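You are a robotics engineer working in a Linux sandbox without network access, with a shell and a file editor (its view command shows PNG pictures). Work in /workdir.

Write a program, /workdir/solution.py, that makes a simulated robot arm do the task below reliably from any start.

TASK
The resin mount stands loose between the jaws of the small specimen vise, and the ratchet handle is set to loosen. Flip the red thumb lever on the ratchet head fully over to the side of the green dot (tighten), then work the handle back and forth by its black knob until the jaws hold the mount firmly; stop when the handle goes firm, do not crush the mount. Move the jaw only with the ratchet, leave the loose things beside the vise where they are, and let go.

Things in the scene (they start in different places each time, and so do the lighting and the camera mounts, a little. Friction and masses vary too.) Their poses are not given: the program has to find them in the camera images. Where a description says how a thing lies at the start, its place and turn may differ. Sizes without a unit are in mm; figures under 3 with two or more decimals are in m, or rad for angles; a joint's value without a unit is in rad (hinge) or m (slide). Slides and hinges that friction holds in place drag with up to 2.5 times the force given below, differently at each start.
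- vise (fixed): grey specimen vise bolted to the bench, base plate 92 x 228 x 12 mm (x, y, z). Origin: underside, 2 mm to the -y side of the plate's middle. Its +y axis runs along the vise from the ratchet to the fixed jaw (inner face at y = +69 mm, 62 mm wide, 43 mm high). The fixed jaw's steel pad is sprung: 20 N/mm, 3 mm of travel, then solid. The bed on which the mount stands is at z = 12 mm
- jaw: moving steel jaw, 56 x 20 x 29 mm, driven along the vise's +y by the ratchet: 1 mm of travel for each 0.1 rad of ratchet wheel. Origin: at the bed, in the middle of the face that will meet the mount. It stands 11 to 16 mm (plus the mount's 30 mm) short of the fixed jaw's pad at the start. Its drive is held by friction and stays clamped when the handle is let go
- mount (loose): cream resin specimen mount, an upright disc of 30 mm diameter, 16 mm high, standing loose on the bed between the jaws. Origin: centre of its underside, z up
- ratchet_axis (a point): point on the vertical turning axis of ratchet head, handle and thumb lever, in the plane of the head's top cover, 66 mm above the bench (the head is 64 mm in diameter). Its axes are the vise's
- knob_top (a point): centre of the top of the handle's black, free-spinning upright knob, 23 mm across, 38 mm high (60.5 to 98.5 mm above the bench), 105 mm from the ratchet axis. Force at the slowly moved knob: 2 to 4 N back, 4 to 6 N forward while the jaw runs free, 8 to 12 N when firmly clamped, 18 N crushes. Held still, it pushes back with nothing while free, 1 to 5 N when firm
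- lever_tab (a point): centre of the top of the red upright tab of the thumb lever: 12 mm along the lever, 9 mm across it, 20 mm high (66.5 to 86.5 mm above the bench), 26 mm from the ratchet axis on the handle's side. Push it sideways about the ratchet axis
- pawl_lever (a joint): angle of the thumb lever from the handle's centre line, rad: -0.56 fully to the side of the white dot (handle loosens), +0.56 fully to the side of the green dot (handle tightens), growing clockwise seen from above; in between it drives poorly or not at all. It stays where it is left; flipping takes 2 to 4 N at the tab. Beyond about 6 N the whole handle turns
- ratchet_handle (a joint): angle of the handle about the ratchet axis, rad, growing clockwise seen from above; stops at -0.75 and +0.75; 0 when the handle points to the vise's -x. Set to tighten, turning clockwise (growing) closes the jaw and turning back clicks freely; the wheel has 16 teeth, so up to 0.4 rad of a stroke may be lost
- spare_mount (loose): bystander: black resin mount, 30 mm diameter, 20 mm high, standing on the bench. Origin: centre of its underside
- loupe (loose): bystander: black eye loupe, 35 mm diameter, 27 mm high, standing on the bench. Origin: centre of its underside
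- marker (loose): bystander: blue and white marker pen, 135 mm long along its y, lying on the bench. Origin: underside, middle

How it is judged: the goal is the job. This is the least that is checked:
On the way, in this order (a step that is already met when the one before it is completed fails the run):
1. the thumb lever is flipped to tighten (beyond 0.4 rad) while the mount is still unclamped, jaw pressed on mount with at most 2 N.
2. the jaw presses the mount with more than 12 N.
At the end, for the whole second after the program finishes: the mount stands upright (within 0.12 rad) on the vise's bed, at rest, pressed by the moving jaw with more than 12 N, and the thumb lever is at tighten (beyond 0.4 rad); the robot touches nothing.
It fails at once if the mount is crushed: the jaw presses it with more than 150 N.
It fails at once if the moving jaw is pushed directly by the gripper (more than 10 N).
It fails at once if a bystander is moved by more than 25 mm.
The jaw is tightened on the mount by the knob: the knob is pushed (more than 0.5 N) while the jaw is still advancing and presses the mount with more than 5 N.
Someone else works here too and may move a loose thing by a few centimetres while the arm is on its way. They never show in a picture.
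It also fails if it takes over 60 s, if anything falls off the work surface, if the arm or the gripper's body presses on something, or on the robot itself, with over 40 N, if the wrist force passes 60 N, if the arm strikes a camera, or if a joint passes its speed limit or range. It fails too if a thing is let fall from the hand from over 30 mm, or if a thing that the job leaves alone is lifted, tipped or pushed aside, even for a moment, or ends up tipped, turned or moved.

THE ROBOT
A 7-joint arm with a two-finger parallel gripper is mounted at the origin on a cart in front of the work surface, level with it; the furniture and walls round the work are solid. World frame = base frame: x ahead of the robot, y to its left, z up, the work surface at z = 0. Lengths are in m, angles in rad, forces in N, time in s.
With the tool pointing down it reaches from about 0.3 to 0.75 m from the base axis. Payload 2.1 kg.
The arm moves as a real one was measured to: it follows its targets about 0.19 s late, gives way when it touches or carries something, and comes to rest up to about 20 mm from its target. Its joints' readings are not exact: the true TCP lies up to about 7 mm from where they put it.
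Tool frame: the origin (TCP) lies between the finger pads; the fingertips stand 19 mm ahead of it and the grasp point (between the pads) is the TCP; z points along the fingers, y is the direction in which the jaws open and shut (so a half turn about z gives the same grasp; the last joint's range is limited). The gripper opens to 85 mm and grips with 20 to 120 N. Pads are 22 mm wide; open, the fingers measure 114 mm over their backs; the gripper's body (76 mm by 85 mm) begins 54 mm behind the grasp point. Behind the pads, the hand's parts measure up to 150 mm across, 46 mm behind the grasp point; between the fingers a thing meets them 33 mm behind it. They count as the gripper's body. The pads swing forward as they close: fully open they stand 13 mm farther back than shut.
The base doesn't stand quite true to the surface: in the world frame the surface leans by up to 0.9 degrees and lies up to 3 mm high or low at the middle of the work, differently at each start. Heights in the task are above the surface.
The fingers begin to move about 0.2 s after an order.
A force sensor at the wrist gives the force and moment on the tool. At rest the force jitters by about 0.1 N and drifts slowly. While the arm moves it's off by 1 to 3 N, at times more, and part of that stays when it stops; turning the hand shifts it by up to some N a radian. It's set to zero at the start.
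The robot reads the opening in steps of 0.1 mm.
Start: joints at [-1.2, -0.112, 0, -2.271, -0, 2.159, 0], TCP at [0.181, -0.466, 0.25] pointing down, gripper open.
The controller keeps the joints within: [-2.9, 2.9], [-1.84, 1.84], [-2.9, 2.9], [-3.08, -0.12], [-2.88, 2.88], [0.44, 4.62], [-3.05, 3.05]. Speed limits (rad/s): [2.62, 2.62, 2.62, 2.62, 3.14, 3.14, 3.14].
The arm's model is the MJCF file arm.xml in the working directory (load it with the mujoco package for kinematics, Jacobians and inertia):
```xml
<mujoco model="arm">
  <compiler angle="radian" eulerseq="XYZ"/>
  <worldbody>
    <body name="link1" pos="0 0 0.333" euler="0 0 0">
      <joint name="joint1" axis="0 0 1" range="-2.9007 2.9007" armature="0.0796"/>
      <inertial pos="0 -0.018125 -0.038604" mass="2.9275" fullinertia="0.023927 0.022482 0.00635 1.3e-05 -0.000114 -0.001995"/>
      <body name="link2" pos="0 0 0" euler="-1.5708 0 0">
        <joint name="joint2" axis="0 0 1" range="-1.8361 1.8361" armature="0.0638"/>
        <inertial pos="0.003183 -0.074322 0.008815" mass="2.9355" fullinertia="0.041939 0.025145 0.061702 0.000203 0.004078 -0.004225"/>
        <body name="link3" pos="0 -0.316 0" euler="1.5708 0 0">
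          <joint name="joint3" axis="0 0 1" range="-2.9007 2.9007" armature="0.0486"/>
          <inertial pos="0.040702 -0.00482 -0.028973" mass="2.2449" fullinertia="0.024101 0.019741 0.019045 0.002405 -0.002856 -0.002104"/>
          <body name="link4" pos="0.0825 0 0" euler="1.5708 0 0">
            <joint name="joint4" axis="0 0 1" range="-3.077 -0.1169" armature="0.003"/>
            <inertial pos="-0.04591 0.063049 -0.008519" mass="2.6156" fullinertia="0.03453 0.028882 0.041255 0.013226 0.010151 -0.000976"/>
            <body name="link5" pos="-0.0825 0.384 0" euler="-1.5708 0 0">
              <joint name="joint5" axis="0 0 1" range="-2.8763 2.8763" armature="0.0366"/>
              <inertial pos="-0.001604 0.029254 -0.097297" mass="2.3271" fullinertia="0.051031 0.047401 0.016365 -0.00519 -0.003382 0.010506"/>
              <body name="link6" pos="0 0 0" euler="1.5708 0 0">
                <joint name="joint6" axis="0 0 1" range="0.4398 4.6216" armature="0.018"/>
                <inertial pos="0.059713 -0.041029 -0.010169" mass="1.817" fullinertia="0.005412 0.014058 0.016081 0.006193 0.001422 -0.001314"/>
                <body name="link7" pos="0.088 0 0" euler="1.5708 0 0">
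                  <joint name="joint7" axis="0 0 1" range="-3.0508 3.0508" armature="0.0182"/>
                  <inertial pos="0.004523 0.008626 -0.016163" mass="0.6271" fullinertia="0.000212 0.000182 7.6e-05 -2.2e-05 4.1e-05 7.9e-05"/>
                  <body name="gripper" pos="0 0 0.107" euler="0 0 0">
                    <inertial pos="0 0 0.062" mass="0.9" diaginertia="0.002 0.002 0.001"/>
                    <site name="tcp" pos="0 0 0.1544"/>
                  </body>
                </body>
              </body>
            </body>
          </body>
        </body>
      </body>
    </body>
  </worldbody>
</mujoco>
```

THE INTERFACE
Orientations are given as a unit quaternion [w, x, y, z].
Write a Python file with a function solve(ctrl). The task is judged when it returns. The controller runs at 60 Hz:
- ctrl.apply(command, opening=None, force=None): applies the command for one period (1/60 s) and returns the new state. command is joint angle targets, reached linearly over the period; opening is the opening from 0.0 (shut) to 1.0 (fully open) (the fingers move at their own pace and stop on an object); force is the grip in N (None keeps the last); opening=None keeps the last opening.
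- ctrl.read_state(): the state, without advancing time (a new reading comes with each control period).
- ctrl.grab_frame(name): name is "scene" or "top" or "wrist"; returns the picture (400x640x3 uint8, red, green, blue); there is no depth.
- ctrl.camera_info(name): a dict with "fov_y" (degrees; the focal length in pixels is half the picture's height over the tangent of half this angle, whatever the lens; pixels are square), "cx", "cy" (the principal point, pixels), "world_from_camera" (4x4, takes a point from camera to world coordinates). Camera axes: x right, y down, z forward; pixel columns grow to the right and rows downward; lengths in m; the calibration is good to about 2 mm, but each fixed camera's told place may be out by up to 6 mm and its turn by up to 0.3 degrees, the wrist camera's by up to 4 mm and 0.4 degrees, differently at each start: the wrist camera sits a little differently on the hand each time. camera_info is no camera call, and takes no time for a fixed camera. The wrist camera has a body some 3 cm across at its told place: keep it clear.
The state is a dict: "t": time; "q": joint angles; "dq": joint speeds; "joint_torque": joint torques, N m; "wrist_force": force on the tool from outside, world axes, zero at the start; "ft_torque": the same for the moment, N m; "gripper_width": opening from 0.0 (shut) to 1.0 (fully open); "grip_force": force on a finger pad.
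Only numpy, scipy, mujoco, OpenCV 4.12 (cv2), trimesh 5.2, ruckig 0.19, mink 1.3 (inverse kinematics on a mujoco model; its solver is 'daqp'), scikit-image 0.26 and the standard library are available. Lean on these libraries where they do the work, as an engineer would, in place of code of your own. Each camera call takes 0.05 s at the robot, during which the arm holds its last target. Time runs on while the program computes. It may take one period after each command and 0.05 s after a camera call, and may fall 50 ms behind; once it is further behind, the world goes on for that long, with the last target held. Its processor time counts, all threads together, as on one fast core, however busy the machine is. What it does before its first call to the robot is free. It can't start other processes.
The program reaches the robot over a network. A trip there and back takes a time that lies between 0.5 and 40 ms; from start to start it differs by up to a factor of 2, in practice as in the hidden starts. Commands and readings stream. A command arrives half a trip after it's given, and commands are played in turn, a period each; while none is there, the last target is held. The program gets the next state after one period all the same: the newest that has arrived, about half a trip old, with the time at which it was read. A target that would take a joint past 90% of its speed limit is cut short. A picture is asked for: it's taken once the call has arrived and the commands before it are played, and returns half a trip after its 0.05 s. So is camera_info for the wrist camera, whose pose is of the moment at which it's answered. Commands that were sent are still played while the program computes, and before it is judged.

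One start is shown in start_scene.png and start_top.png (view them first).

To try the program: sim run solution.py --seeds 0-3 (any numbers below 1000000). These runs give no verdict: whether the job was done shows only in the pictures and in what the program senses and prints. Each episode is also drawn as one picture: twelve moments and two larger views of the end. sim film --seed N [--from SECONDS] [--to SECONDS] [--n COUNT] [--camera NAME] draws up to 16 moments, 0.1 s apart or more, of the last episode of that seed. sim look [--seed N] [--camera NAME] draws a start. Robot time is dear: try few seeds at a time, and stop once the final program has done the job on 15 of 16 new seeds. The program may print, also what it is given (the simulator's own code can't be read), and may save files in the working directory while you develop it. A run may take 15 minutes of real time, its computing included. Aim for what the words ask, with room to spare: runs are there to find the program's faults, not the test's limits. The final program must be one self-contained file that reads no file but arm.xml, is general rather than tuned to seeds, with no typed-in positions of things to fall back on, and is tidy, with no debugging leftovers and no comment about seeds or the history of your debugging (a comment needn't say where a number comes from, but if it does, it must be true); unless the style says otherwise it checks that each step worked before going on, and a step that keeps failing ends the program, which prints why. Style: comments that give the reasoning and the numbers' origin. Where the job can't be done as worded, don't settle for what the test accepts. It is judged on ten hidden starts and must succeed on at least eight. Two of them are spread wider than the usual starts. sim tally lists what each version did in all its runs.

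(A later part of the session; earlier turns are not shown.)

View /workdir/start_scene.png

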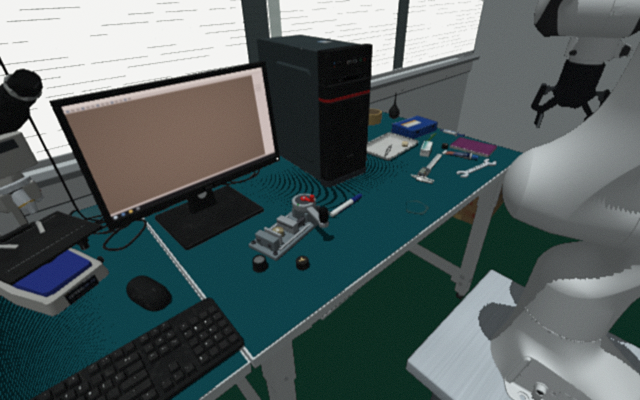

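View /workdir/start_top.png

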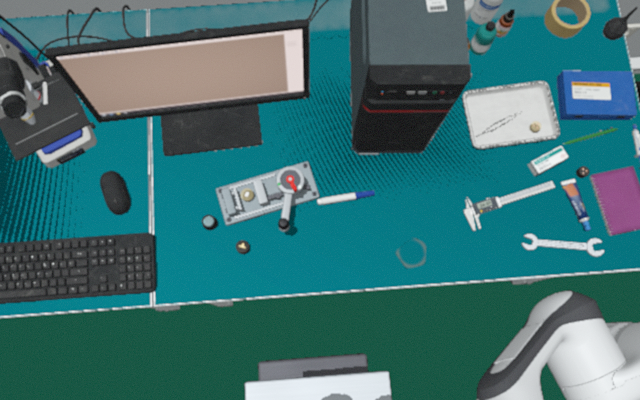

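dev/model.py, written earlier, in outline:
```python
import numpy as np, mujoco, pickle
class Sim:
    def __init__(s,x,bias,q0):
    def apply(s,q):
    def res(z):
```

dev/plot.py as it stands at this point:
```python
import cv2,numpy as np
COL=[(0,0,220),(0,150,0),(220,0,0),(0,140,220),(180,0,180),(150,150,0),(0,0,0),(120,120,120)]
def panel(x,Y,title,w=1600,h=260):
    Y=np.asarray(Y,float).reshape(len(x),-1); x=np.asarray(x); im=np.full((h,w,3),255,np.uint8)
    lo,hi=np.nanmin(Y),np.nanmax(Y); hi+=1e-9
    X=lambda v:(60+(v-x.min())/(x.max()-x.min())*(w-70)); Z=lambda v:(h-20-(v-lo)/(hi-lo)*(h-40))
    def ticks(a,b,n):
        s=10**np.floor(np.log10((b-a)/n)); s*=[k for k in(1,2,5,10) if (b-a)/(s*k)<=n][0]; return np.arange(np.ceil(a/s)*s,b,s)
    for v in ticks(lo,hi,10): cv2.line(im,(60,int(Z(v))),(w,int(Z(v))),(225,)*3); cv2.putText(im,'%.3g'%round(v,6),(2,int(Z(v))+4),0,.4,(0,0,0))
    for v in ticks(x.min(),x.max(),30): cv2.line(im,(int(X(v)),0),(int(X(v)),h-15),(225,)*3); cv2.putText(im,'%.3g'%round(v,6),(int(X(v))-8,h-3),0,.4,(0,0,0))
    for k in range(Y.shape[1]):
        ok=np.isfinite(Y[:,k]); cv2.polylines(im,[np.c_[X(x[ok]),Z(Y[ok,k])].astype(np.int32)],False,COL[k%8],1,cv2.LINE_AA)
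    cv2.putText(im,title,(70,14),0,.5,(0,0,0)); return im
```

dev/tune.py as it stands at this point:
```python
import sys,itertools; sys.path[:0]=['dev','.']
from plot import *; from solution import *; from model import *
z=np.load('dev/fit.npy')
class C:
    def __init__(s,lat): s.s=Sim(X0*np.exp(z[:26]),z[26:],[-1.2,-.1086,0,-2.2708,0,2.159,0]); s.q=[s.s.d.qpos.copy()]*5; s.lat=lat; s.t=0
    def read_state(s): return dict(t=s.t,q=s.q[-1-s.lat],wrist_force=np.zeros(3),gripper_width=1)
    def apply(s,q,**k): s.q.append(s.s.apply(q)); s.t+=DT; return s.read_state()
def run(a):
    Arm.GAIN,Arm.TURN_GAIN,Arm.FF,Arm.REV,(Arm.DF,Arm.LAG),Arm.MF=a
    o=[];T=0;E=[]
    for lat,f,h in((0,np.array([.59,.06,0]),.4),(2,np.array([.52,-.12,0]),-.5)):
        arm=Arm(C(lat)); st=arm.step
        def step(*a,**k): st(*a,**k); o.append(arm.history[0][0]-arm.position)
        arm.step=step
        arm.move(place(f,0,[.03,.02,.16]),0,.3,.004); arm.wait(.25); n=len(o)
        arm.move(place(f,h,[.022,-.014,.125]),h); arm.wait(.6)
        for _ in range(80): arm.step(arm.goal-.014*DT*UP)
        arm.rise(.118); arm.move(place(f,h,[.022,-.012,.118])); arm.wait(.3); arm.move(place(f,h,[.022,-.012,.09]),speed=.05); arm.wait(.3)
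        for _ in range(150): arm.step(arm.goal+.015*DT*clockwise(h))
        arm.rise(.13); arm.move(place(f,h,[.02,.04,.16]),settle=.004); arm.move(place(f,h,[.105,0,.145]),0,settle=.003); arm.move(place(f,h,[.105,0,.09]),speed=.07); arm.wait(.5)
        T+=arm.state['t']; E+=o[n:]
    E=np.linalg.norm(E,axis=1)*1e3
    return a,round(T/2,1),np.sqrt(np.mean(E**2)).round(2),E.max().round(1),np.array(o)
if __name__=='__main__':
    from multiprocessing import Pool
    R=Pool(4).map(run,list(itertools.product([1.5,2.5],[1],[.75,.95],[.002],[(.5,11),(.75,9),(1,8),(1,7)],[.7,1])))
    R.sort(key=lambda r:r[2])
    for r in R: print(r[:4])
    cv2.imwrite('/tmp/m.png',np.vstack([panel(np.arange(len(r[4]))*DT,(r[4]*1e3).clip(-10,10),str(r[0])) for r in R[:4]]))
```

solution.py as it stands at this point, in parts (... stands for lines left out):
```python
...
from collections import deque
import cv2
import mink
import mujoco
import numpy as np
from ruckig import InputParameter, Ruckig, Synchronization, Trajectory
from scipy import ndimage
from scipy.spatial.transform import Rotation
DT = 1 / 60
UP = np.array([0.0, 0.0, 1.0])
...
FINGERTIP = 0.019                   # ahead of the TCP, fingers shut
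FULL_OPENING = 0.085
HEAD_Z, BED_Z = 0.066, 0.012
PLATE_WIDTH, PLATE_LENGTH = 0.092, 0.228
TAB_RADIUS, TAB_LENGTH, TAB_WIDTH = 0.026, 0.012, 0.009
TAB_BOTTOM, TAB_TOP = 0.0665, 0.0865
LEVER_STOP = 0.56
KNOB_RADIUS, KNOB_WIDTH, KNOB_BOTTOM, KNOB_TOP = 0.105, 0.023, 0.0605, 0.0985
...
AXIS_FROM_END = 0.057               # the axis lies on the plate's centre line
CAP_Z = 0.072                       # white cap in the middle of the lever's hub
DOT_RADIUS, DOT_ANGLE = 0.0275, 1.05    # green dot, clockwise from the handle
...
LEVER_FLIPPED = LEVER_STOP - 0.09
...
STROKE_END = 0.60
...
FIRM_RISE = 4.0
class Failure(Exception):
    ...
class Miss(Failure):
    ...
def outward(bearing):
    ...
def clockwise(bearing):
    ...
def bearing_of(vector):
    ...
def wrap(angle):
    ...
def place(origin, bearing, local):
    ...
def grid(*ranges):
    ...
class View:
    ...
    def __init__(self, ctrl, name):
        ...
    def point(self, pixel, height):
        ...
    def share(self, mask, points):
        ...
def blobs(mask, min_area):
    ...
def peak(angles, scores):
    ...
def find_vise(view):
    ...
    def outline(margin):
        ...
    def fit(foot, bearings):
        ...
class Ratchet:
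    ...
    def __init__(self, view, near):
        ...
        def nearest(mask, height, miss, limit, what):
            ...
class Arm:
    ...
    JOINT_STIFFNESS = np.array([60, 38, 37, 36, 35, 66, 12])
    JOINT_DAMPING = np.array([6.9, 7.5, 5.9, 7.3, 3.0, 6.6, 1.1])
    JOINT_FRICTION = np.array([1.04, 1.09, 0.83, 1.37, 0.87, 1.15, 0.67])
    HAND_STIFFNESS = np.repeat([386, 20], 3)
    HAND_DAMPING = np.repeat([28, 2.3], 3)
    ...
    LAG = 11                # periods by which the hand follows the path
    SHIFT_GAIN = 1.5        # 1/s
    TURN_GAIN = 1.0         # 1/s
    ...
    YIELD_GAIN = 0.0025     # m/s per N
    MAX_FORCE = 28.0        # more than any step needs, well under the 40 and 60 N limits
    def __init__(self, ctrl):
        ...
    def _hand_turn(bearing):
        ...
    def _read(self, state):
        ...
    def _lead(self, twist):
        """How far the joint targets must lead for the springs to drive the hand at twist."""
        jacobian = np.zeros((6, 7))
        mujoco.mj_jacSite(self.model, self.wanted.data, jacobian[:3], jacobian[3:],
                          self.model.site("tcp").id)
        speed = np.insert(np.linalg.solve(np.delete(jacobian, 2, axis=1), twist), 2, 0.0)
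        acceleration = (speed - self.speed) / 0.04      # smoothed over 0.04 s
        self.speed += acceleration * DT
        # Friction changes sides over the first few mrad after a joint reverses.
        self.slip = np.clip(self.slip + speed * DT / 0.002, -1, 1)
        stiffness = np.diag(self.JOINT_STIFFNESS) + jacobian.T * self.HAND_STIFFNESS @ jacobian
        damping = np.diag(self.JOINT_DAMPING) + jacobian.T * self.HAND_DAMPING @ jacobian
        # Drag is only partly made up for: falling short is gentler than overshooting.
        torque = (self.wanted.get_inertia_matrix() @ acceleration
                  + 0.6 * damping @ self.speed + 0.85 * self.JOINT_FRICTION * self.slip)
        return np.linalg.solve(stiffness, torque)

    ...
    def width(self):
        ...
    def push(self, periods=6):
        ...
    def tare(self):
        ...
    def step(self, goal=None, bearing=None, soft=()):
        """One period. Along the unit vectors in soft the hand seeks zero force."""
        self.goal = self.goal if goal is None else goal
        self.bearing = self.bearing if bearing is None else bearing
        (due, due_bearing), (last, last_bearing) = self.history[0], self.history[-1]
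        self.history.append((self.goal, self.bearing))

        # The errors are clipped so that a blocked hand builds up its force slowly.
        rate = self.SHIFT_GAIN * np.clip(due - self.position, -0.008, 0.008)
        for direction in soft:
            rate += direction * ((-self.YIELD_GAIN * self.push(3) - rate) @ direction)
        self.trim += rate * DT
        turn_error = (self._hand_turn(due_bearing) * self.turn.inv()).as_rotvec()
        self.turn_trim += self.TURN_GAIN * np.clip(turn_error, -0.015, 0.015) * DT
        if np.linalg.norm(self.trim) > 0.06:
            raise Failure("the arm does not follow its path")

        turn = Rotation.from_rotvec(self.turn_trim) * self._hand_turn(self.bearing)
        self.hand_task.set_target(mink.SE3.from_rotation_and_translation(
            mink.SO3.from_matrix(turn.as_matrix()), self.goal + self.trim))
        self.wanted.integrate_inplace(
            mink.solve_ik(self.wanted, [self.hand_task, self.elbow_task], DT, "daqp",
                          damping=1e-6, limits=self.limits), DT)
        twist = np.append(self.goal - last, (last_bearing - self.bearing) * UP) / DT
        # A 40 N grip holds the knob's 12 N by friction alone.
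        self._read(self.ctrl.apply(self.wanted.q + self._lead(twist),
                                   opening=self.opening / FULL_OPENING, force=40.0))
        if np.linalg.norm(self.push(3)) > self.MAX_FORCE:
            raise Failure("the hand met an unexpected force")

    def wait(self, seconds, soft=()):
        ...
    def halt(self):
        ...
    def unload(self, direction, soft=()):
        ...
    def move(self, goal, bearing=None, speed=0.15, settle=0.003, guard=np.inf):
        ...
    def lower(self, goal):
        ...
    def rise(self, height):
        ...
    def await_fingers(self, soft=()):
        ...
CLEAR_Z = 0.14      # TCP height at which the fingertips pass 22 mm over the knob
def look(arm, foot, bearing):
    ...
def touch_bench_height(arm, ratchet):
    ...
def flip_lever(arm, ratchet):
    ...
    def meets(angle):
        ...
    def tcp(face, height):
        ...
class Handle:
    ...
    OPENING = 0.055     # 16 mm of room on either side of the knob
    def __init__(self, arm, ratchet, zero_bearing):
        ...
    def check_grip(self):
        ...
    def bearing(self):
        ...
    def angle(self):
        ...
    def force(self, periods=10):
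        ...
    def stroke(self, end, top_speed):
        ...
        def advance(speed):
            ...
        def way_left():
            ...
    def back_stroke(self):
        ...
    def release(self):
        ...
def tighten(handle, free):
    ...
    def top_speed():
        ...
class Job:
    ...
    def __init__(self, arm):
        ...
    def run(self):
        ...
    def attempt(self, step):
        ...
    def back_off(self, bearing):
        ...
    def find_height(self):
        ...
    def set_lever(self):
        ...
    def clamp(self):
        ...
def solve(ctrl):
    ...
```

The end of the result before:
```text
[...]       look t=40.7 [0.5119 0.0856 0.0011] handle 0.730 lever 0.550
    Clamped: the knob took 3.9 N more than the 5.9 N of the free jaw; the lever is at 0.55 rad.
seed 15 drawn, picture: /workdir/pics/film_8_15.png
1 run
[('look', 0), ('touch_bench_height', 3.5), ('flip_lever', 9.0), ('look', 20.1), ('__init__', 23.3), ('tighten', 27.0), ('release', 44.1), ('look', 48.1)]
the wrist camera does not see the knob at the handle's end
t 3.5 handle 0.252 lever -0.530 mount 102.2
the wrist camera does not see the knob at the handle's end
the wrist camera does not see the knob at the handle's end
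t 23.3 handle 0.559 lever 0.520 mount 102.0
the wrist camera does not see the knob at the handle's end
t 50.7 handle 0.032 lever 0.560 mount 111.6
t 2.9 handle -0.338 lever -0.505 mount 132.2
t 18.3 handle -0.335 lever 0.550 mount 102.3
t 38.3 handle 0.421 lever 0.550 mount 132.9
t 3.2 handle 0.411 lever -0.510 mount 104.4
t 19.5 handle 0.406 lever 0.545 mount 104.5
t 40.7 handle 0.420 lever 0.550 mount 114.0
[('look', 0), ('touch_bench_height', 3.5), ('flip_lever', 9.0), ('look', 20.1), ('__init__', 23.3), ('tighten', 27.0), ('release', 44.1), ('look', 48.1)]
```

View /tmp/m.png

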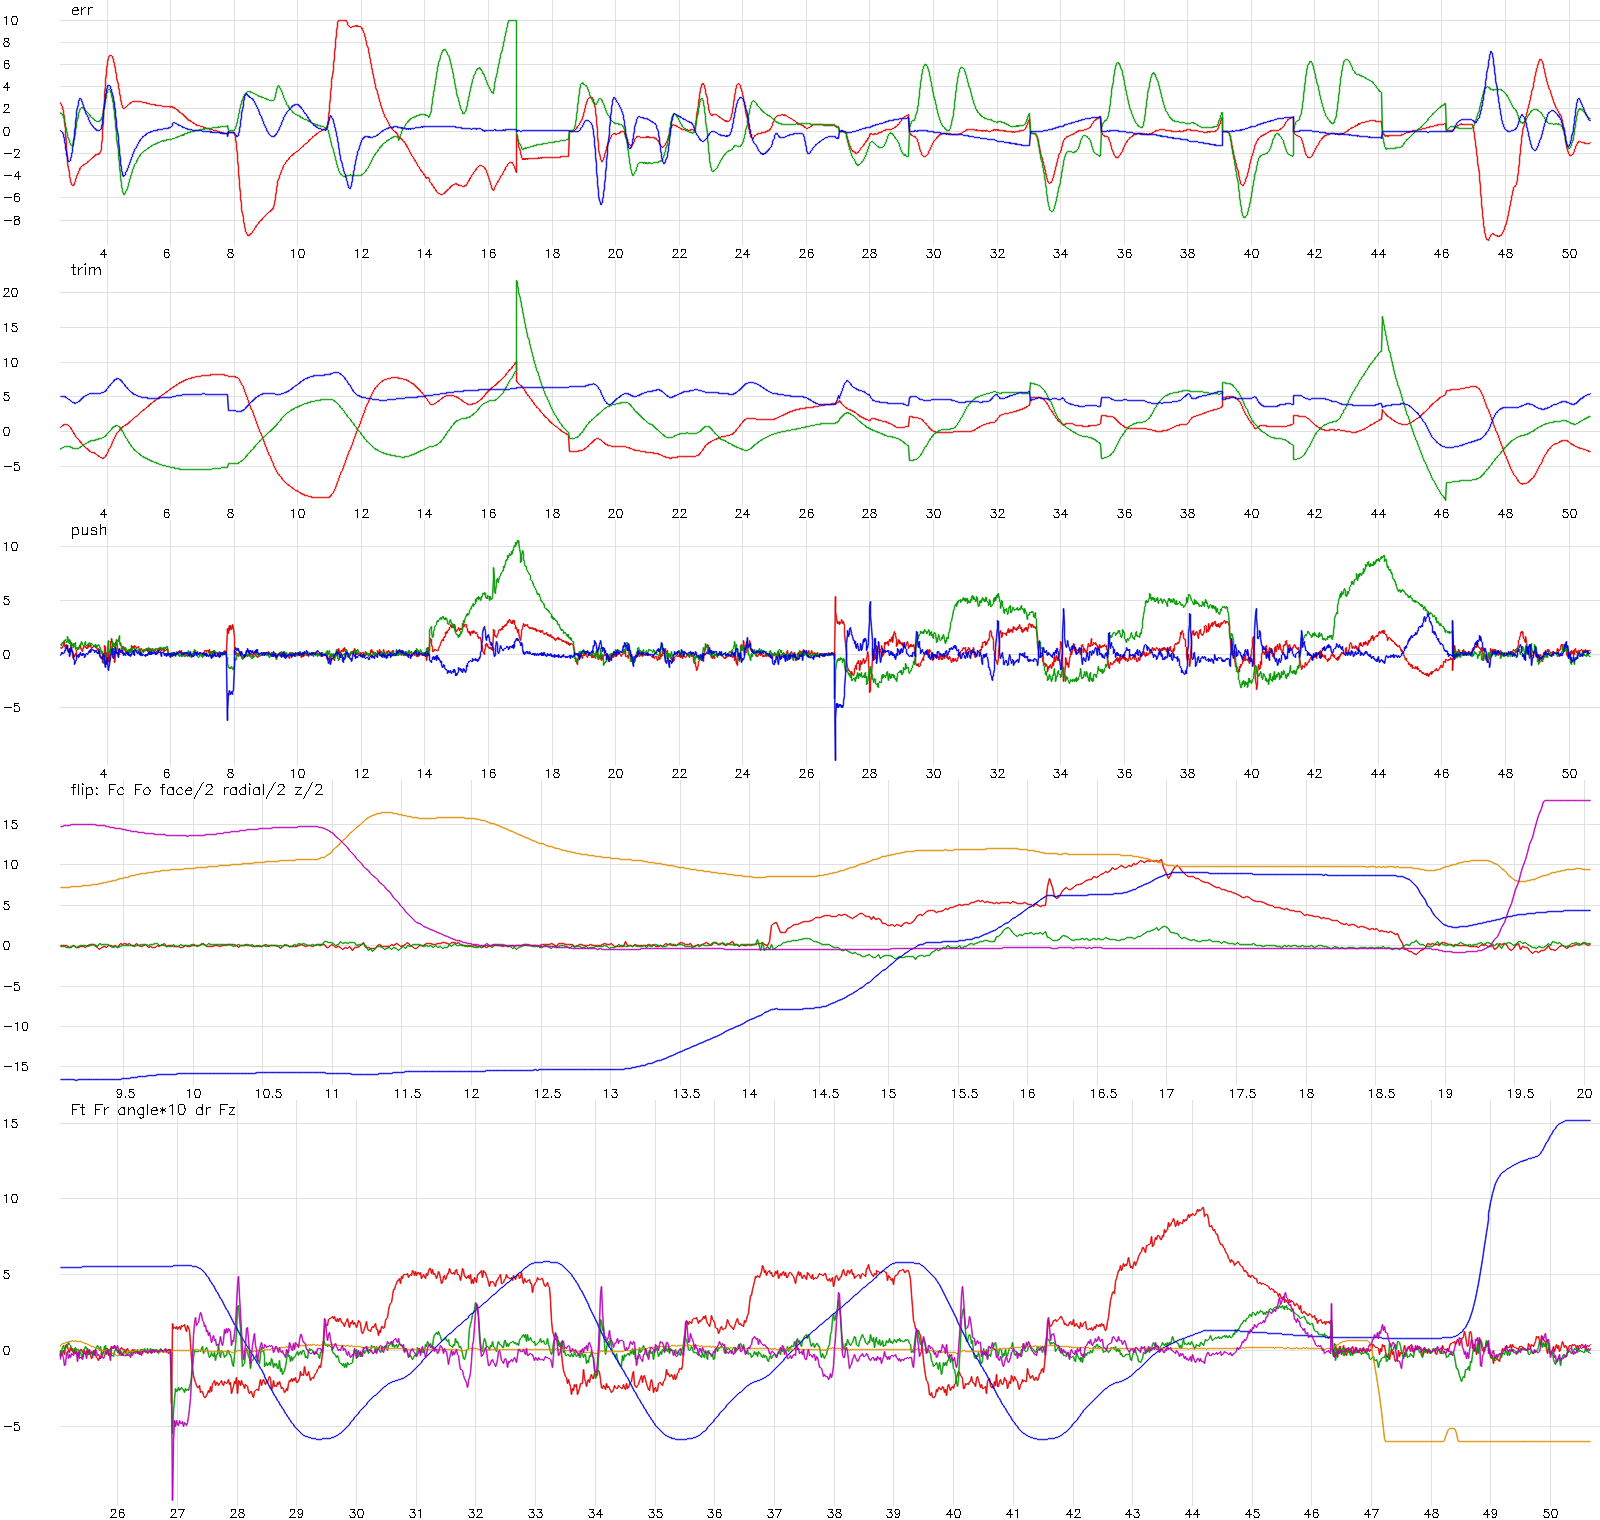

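```bash
cd /workdir; cat > dev/refit.py <<'E'
import sys; sys.path[:0]=['dev']
from model import *
from scipy.optimize import least_squares
from multiprocessing import Pool
log,_=pickle.load(open('dev/p1_64.pkl','rb'))
segs=[(np.array([q for q,_ in log]),np.array([s['q'] for _,s in log]))]
for sd in (5,8,15):
    L,p,m,S=pickle.load(open(f'dev/log_{sd}.pkl','rb')); Q=np.array(S['q']); t=Q[:,0]; f=np.linalg.norm(L[:,10:13],axis=1)
    tf=m[2][1]; t1=t[(t>tf+2)&(f>1.8)][0]-.2; k=t<t1; segs.append((Q[k,1:8],Q[k,8:15]))
    k=(t>m[3][1]-.1)&(t<m[5][1]-1); segs.append((Q[k,1:8],Q[k,8:15]))
def res(z):
    R=[]
    for qc,q in segs:
        s=Sim(X0*np.exp(z[:26]),z[26:],q[0]); s.c=[qc[0]]*10; R.append((np.array([s.apply(c) for c in qc])-q)[20::3].ravel())
    return np.r_[np.concatenate(R),z*.004]
z0=np.load('dev/fit.npy')
with Pool(4) as P:
    def jac(z):
        R=P.map(res,[z]+[z+.02*e for e in np.eye(33)]); return np.array([(r-R[0])/.02 for r in R[1:]]).T
    print(np.std(res(z0))); r=least_squares(res,z0,jac,max_nfev=20,loss='soft_l1',f_scale=.002)
np.set_printoptions(precision=3,suppress=True); print(np.std(r.fun),X0*np.exp(r.x[:26]),r.x[26:]); np.save('dev/fit2.npy',r.x)
print(r.fun[:-33].reshape(-1,7).std(0)*1e3)
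E
OMP_NUM_THREADS=1 python dev/refit.py
```

View /tmp/m2.png

```text
0.003947212317912342
0.0015119887400626803 [ 85.765  50.046  28.638  37.946  48.244  39.744  14.198   9.555   8.827
   1.64    6.631   5.854   3.175   1.378 288.882  17.088  23.204   2.103
   1.271   1.373   0.767   1.113   1.102   1.107   0.671   0.097] [ 0.397  1.557 -0.167 -0.862  0.11   0.014  0.025]
[1.658 1.88  0.68  2.474 0.993 1.162 0.828]
```

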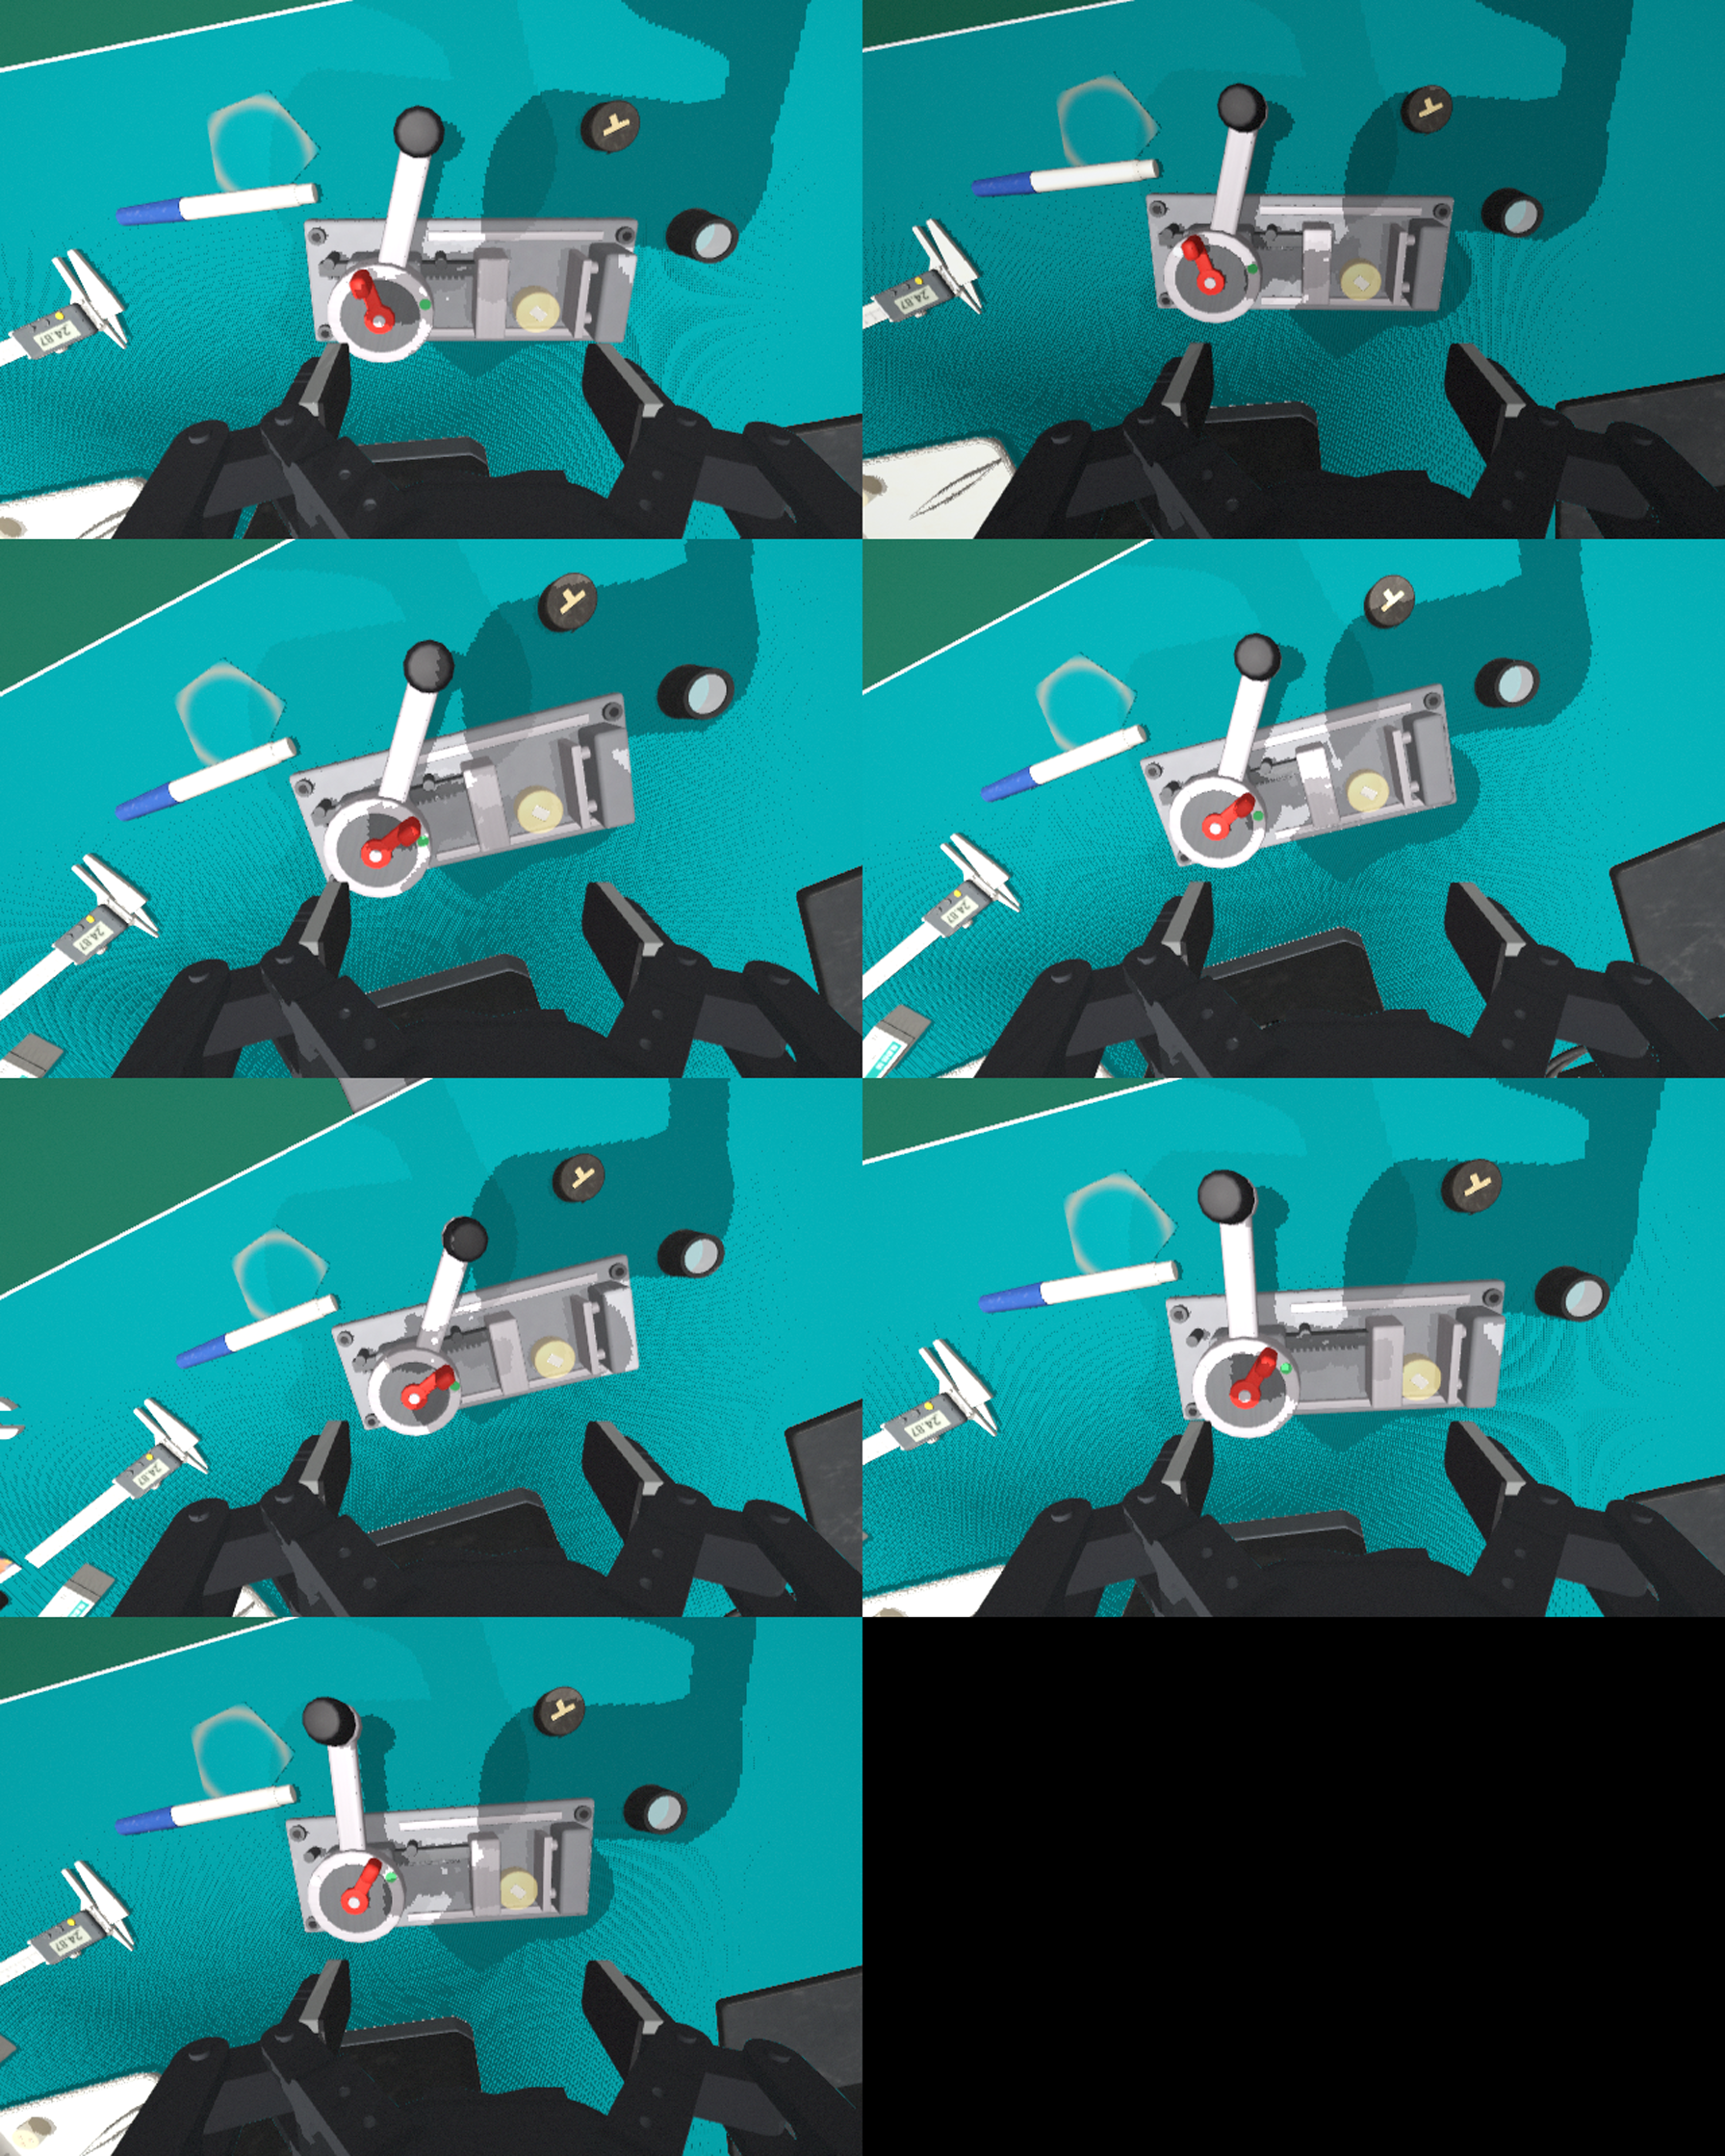

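```bash
cd /workdir; cat > dev/tune.py <<'E'
import sys,itertools,re; sys.path[:0]=['dev','.']
from plot import *; from model import *
src=open('solution.py').read()
z=np.load('dev/fit2.npy'); x=X0*np.exp(z[:26]); DT=1/60
class C:
    def __init__(s,lat): s.s=Sim(x,z[26:],[-1.2,-.1086,0,-2.2708,0,2.159,0]); s.q=[s.s.d.qpos.copy()]*5; s.lat=lat; s.t=0
    def read_state(s): return dict(t=s.t,q=s.q[-1-s.lat],wrist_force=np.zeros(3),gripper_width=1)
    def apply(s,q,**k): s.q.append(s.s.apply(q)); s.t+=DT; return s.read_state()
def run(a):
    new,ff,rev,tg,idle=a
    s=src.replace('0.85 * self.JOINT_F',f'{ff} * self.JOINT_F').replace('DT / 0.002',f'DT / {rev}')
    if idle: s=s.replace("        for direction in soft:\n            rate","        if np.array_equal(due,self.goal): rate*=%g\n        for direction in soft:\n            rate"%idle)
    G={}; exec(s,G); Arm,place,UP,clockwise=G['Arm'],G['place'],G['UP'],G['clockwise']; Arm.TURN_GAIN=tg
    if new: Arm.JOINT_STIFFNESS,Arm.JOINT_DAMPING,Arm.JOINT_FRICTION,Arm.HAND_STIFFNESS,Arm.HAND_DAMPING=x[:7],x[7:14],x[18:25],np.repeat(x[14:16],3),np.repeat(x[16:18],3)
    o=[];T=0;E=[]
    for lat,f,h in((0,np.array([.61,.03,0]),-.5),(2,np.array([.51,-.17,0]),.4),(1,np.array([.55,.05,0]),0.1)):
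        arm=Arm(C(lat)); st=arm.step
        def step(*a,**k): st(*a,**k); o.append(arm.history[0][0]-arm.position)
        arm.step=step
        arm.move(place(f,0,[.015,.04,.16]),0,.3,.008); arm.wait(.25); n=len(o)
        arm.move(place(f,h,[.022,-.014,.124]),h); arm.wait(.7)
        for _ in range(100): arm.step(arm.goal-.011*DT*UP)
        arm.halt(); arm.rise(.12); arm.move(place(f,h,[.022,-.012,.12])); arm.wait(.35); arm.lower(place(f,h,[.022,-.012,.09]))
        for _ in range(150): arm.step(arm.goal+.015*DT*clockwise(h))
        arm.rise(.14); arm.move(place(f,h,[.015,.04,.16]),settle=.008); arm.move(place(f,h,[.105,0,.14]),0,settle=.004); arm.lower(place(f,h,[.105,0,.09]))
        T+=arm.state['t']; E+=o[n:]
    E=np.linalg.norm(E,axis=1)*1e3
    return a,round(T/3,1),float(np.sqrt(np.mean(E**2)).round(2)),float(E.max().round(1)),np.array(o)
if __name__=='__main__':
    from multiprocessing import Pool
    R=Pool(4).map(run,[(0,.85,.002,1,0)]+list(itertools.product([1],[.7,.9],[.0005,.002],[0,.3,1],[0,.3])))
    r0=R[0];R.sort(key=lambda r:r[2])
    for r in R: print(r[:4])
    cv2.imwrite('/tmp/m.png',np.vstack([panel(np.arange(len(r[4]))*DT,(r[4]*1e3).clip(-10,10),str(r[0])) for r in [r0]+R[:3]]))
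E
OMP_NUM_THREADS=1 python dev/tune.py
```

View /tmp/m.png

```text
((1, 0.9, 0.0005, 0, 0), 16.7, 1.46, 5.2)
((1, 0.9, 0.0005, 0.3, 0), 16.7, 1.46, 5.3)
((1, 0.9, 0.0005, 0, 0.3), 16.7, 1.53, 5.2)
((1, 0.9, 0.0005, 0.3, 0.3), 16.7, 1.54, 5.3)
((1, 0.9, 0.002, 0, 0), 16.7, 1.55, 5.5)
((1, 0.9, 0.002, 0.3, 0), 16.7, 1.56, 5.5)
((1, 0.9, 0.0005, 1, 0), 16.8, 1.57, 5.5)
((1, 0.9, 0.002, 1, 0), 16.7, 1.59, 5.5)
((1, 0.9, 0.0005, 1, 0.3), 16.7, 1.61, 5.5)
((1, 0.9, 0.002, 0, 0.3), 16.7, 1.62, 5.5)
((1, 0.9, 0.002, 0.3, 0.3), 16.7, 1.62, 5.5)
((1, 0.9, 0.002, 1, 0.3), 16.7, 1.66, 5.5)
((1, 0.7, 0.002, 0, 0), 16.9, 2.17, 6.5)
((1, 0.7, 0.002, 0.3, 0), 16.9, 2.17, 6.5)
((1, 0.7, 0.002, 1, 0), 16.8, 2.18, 6.5)
((1, 0.7, 0.002, 0, 0.3), 16.8, 2.23, 6.5)
((1, 0.7, 0.002, 0.3, 0.3), 16.8, 2.23, 6.5)
((1, 0.7, 0.002, 1, 0.3), 16.8, 2.25, 6.5)
((1, 0.7, 0.0005, 0, 0), 16.9, 2.26, 7.6)
((1, 0.7, 0.0005, 0.3, 0), 16.9, 2.26, 7.5)
((1, 0.7, 0.0005, 0, 0.3), 16.9, 2.27, 6.4)
((1, 0.7, 0.0005, 0.3, 0.3), 16.9, 2.28, 6.3)
((1, 0.7, 0.0005, 1, 0), 17.2, 2.32, 7.1)
((1, 0.7, 0.0005, 1, 0.3), 17.4, 2.34, 6.4)
((0, 0.85, 0.002, 1, 0), 17.6, 2.77, 8.0)
```

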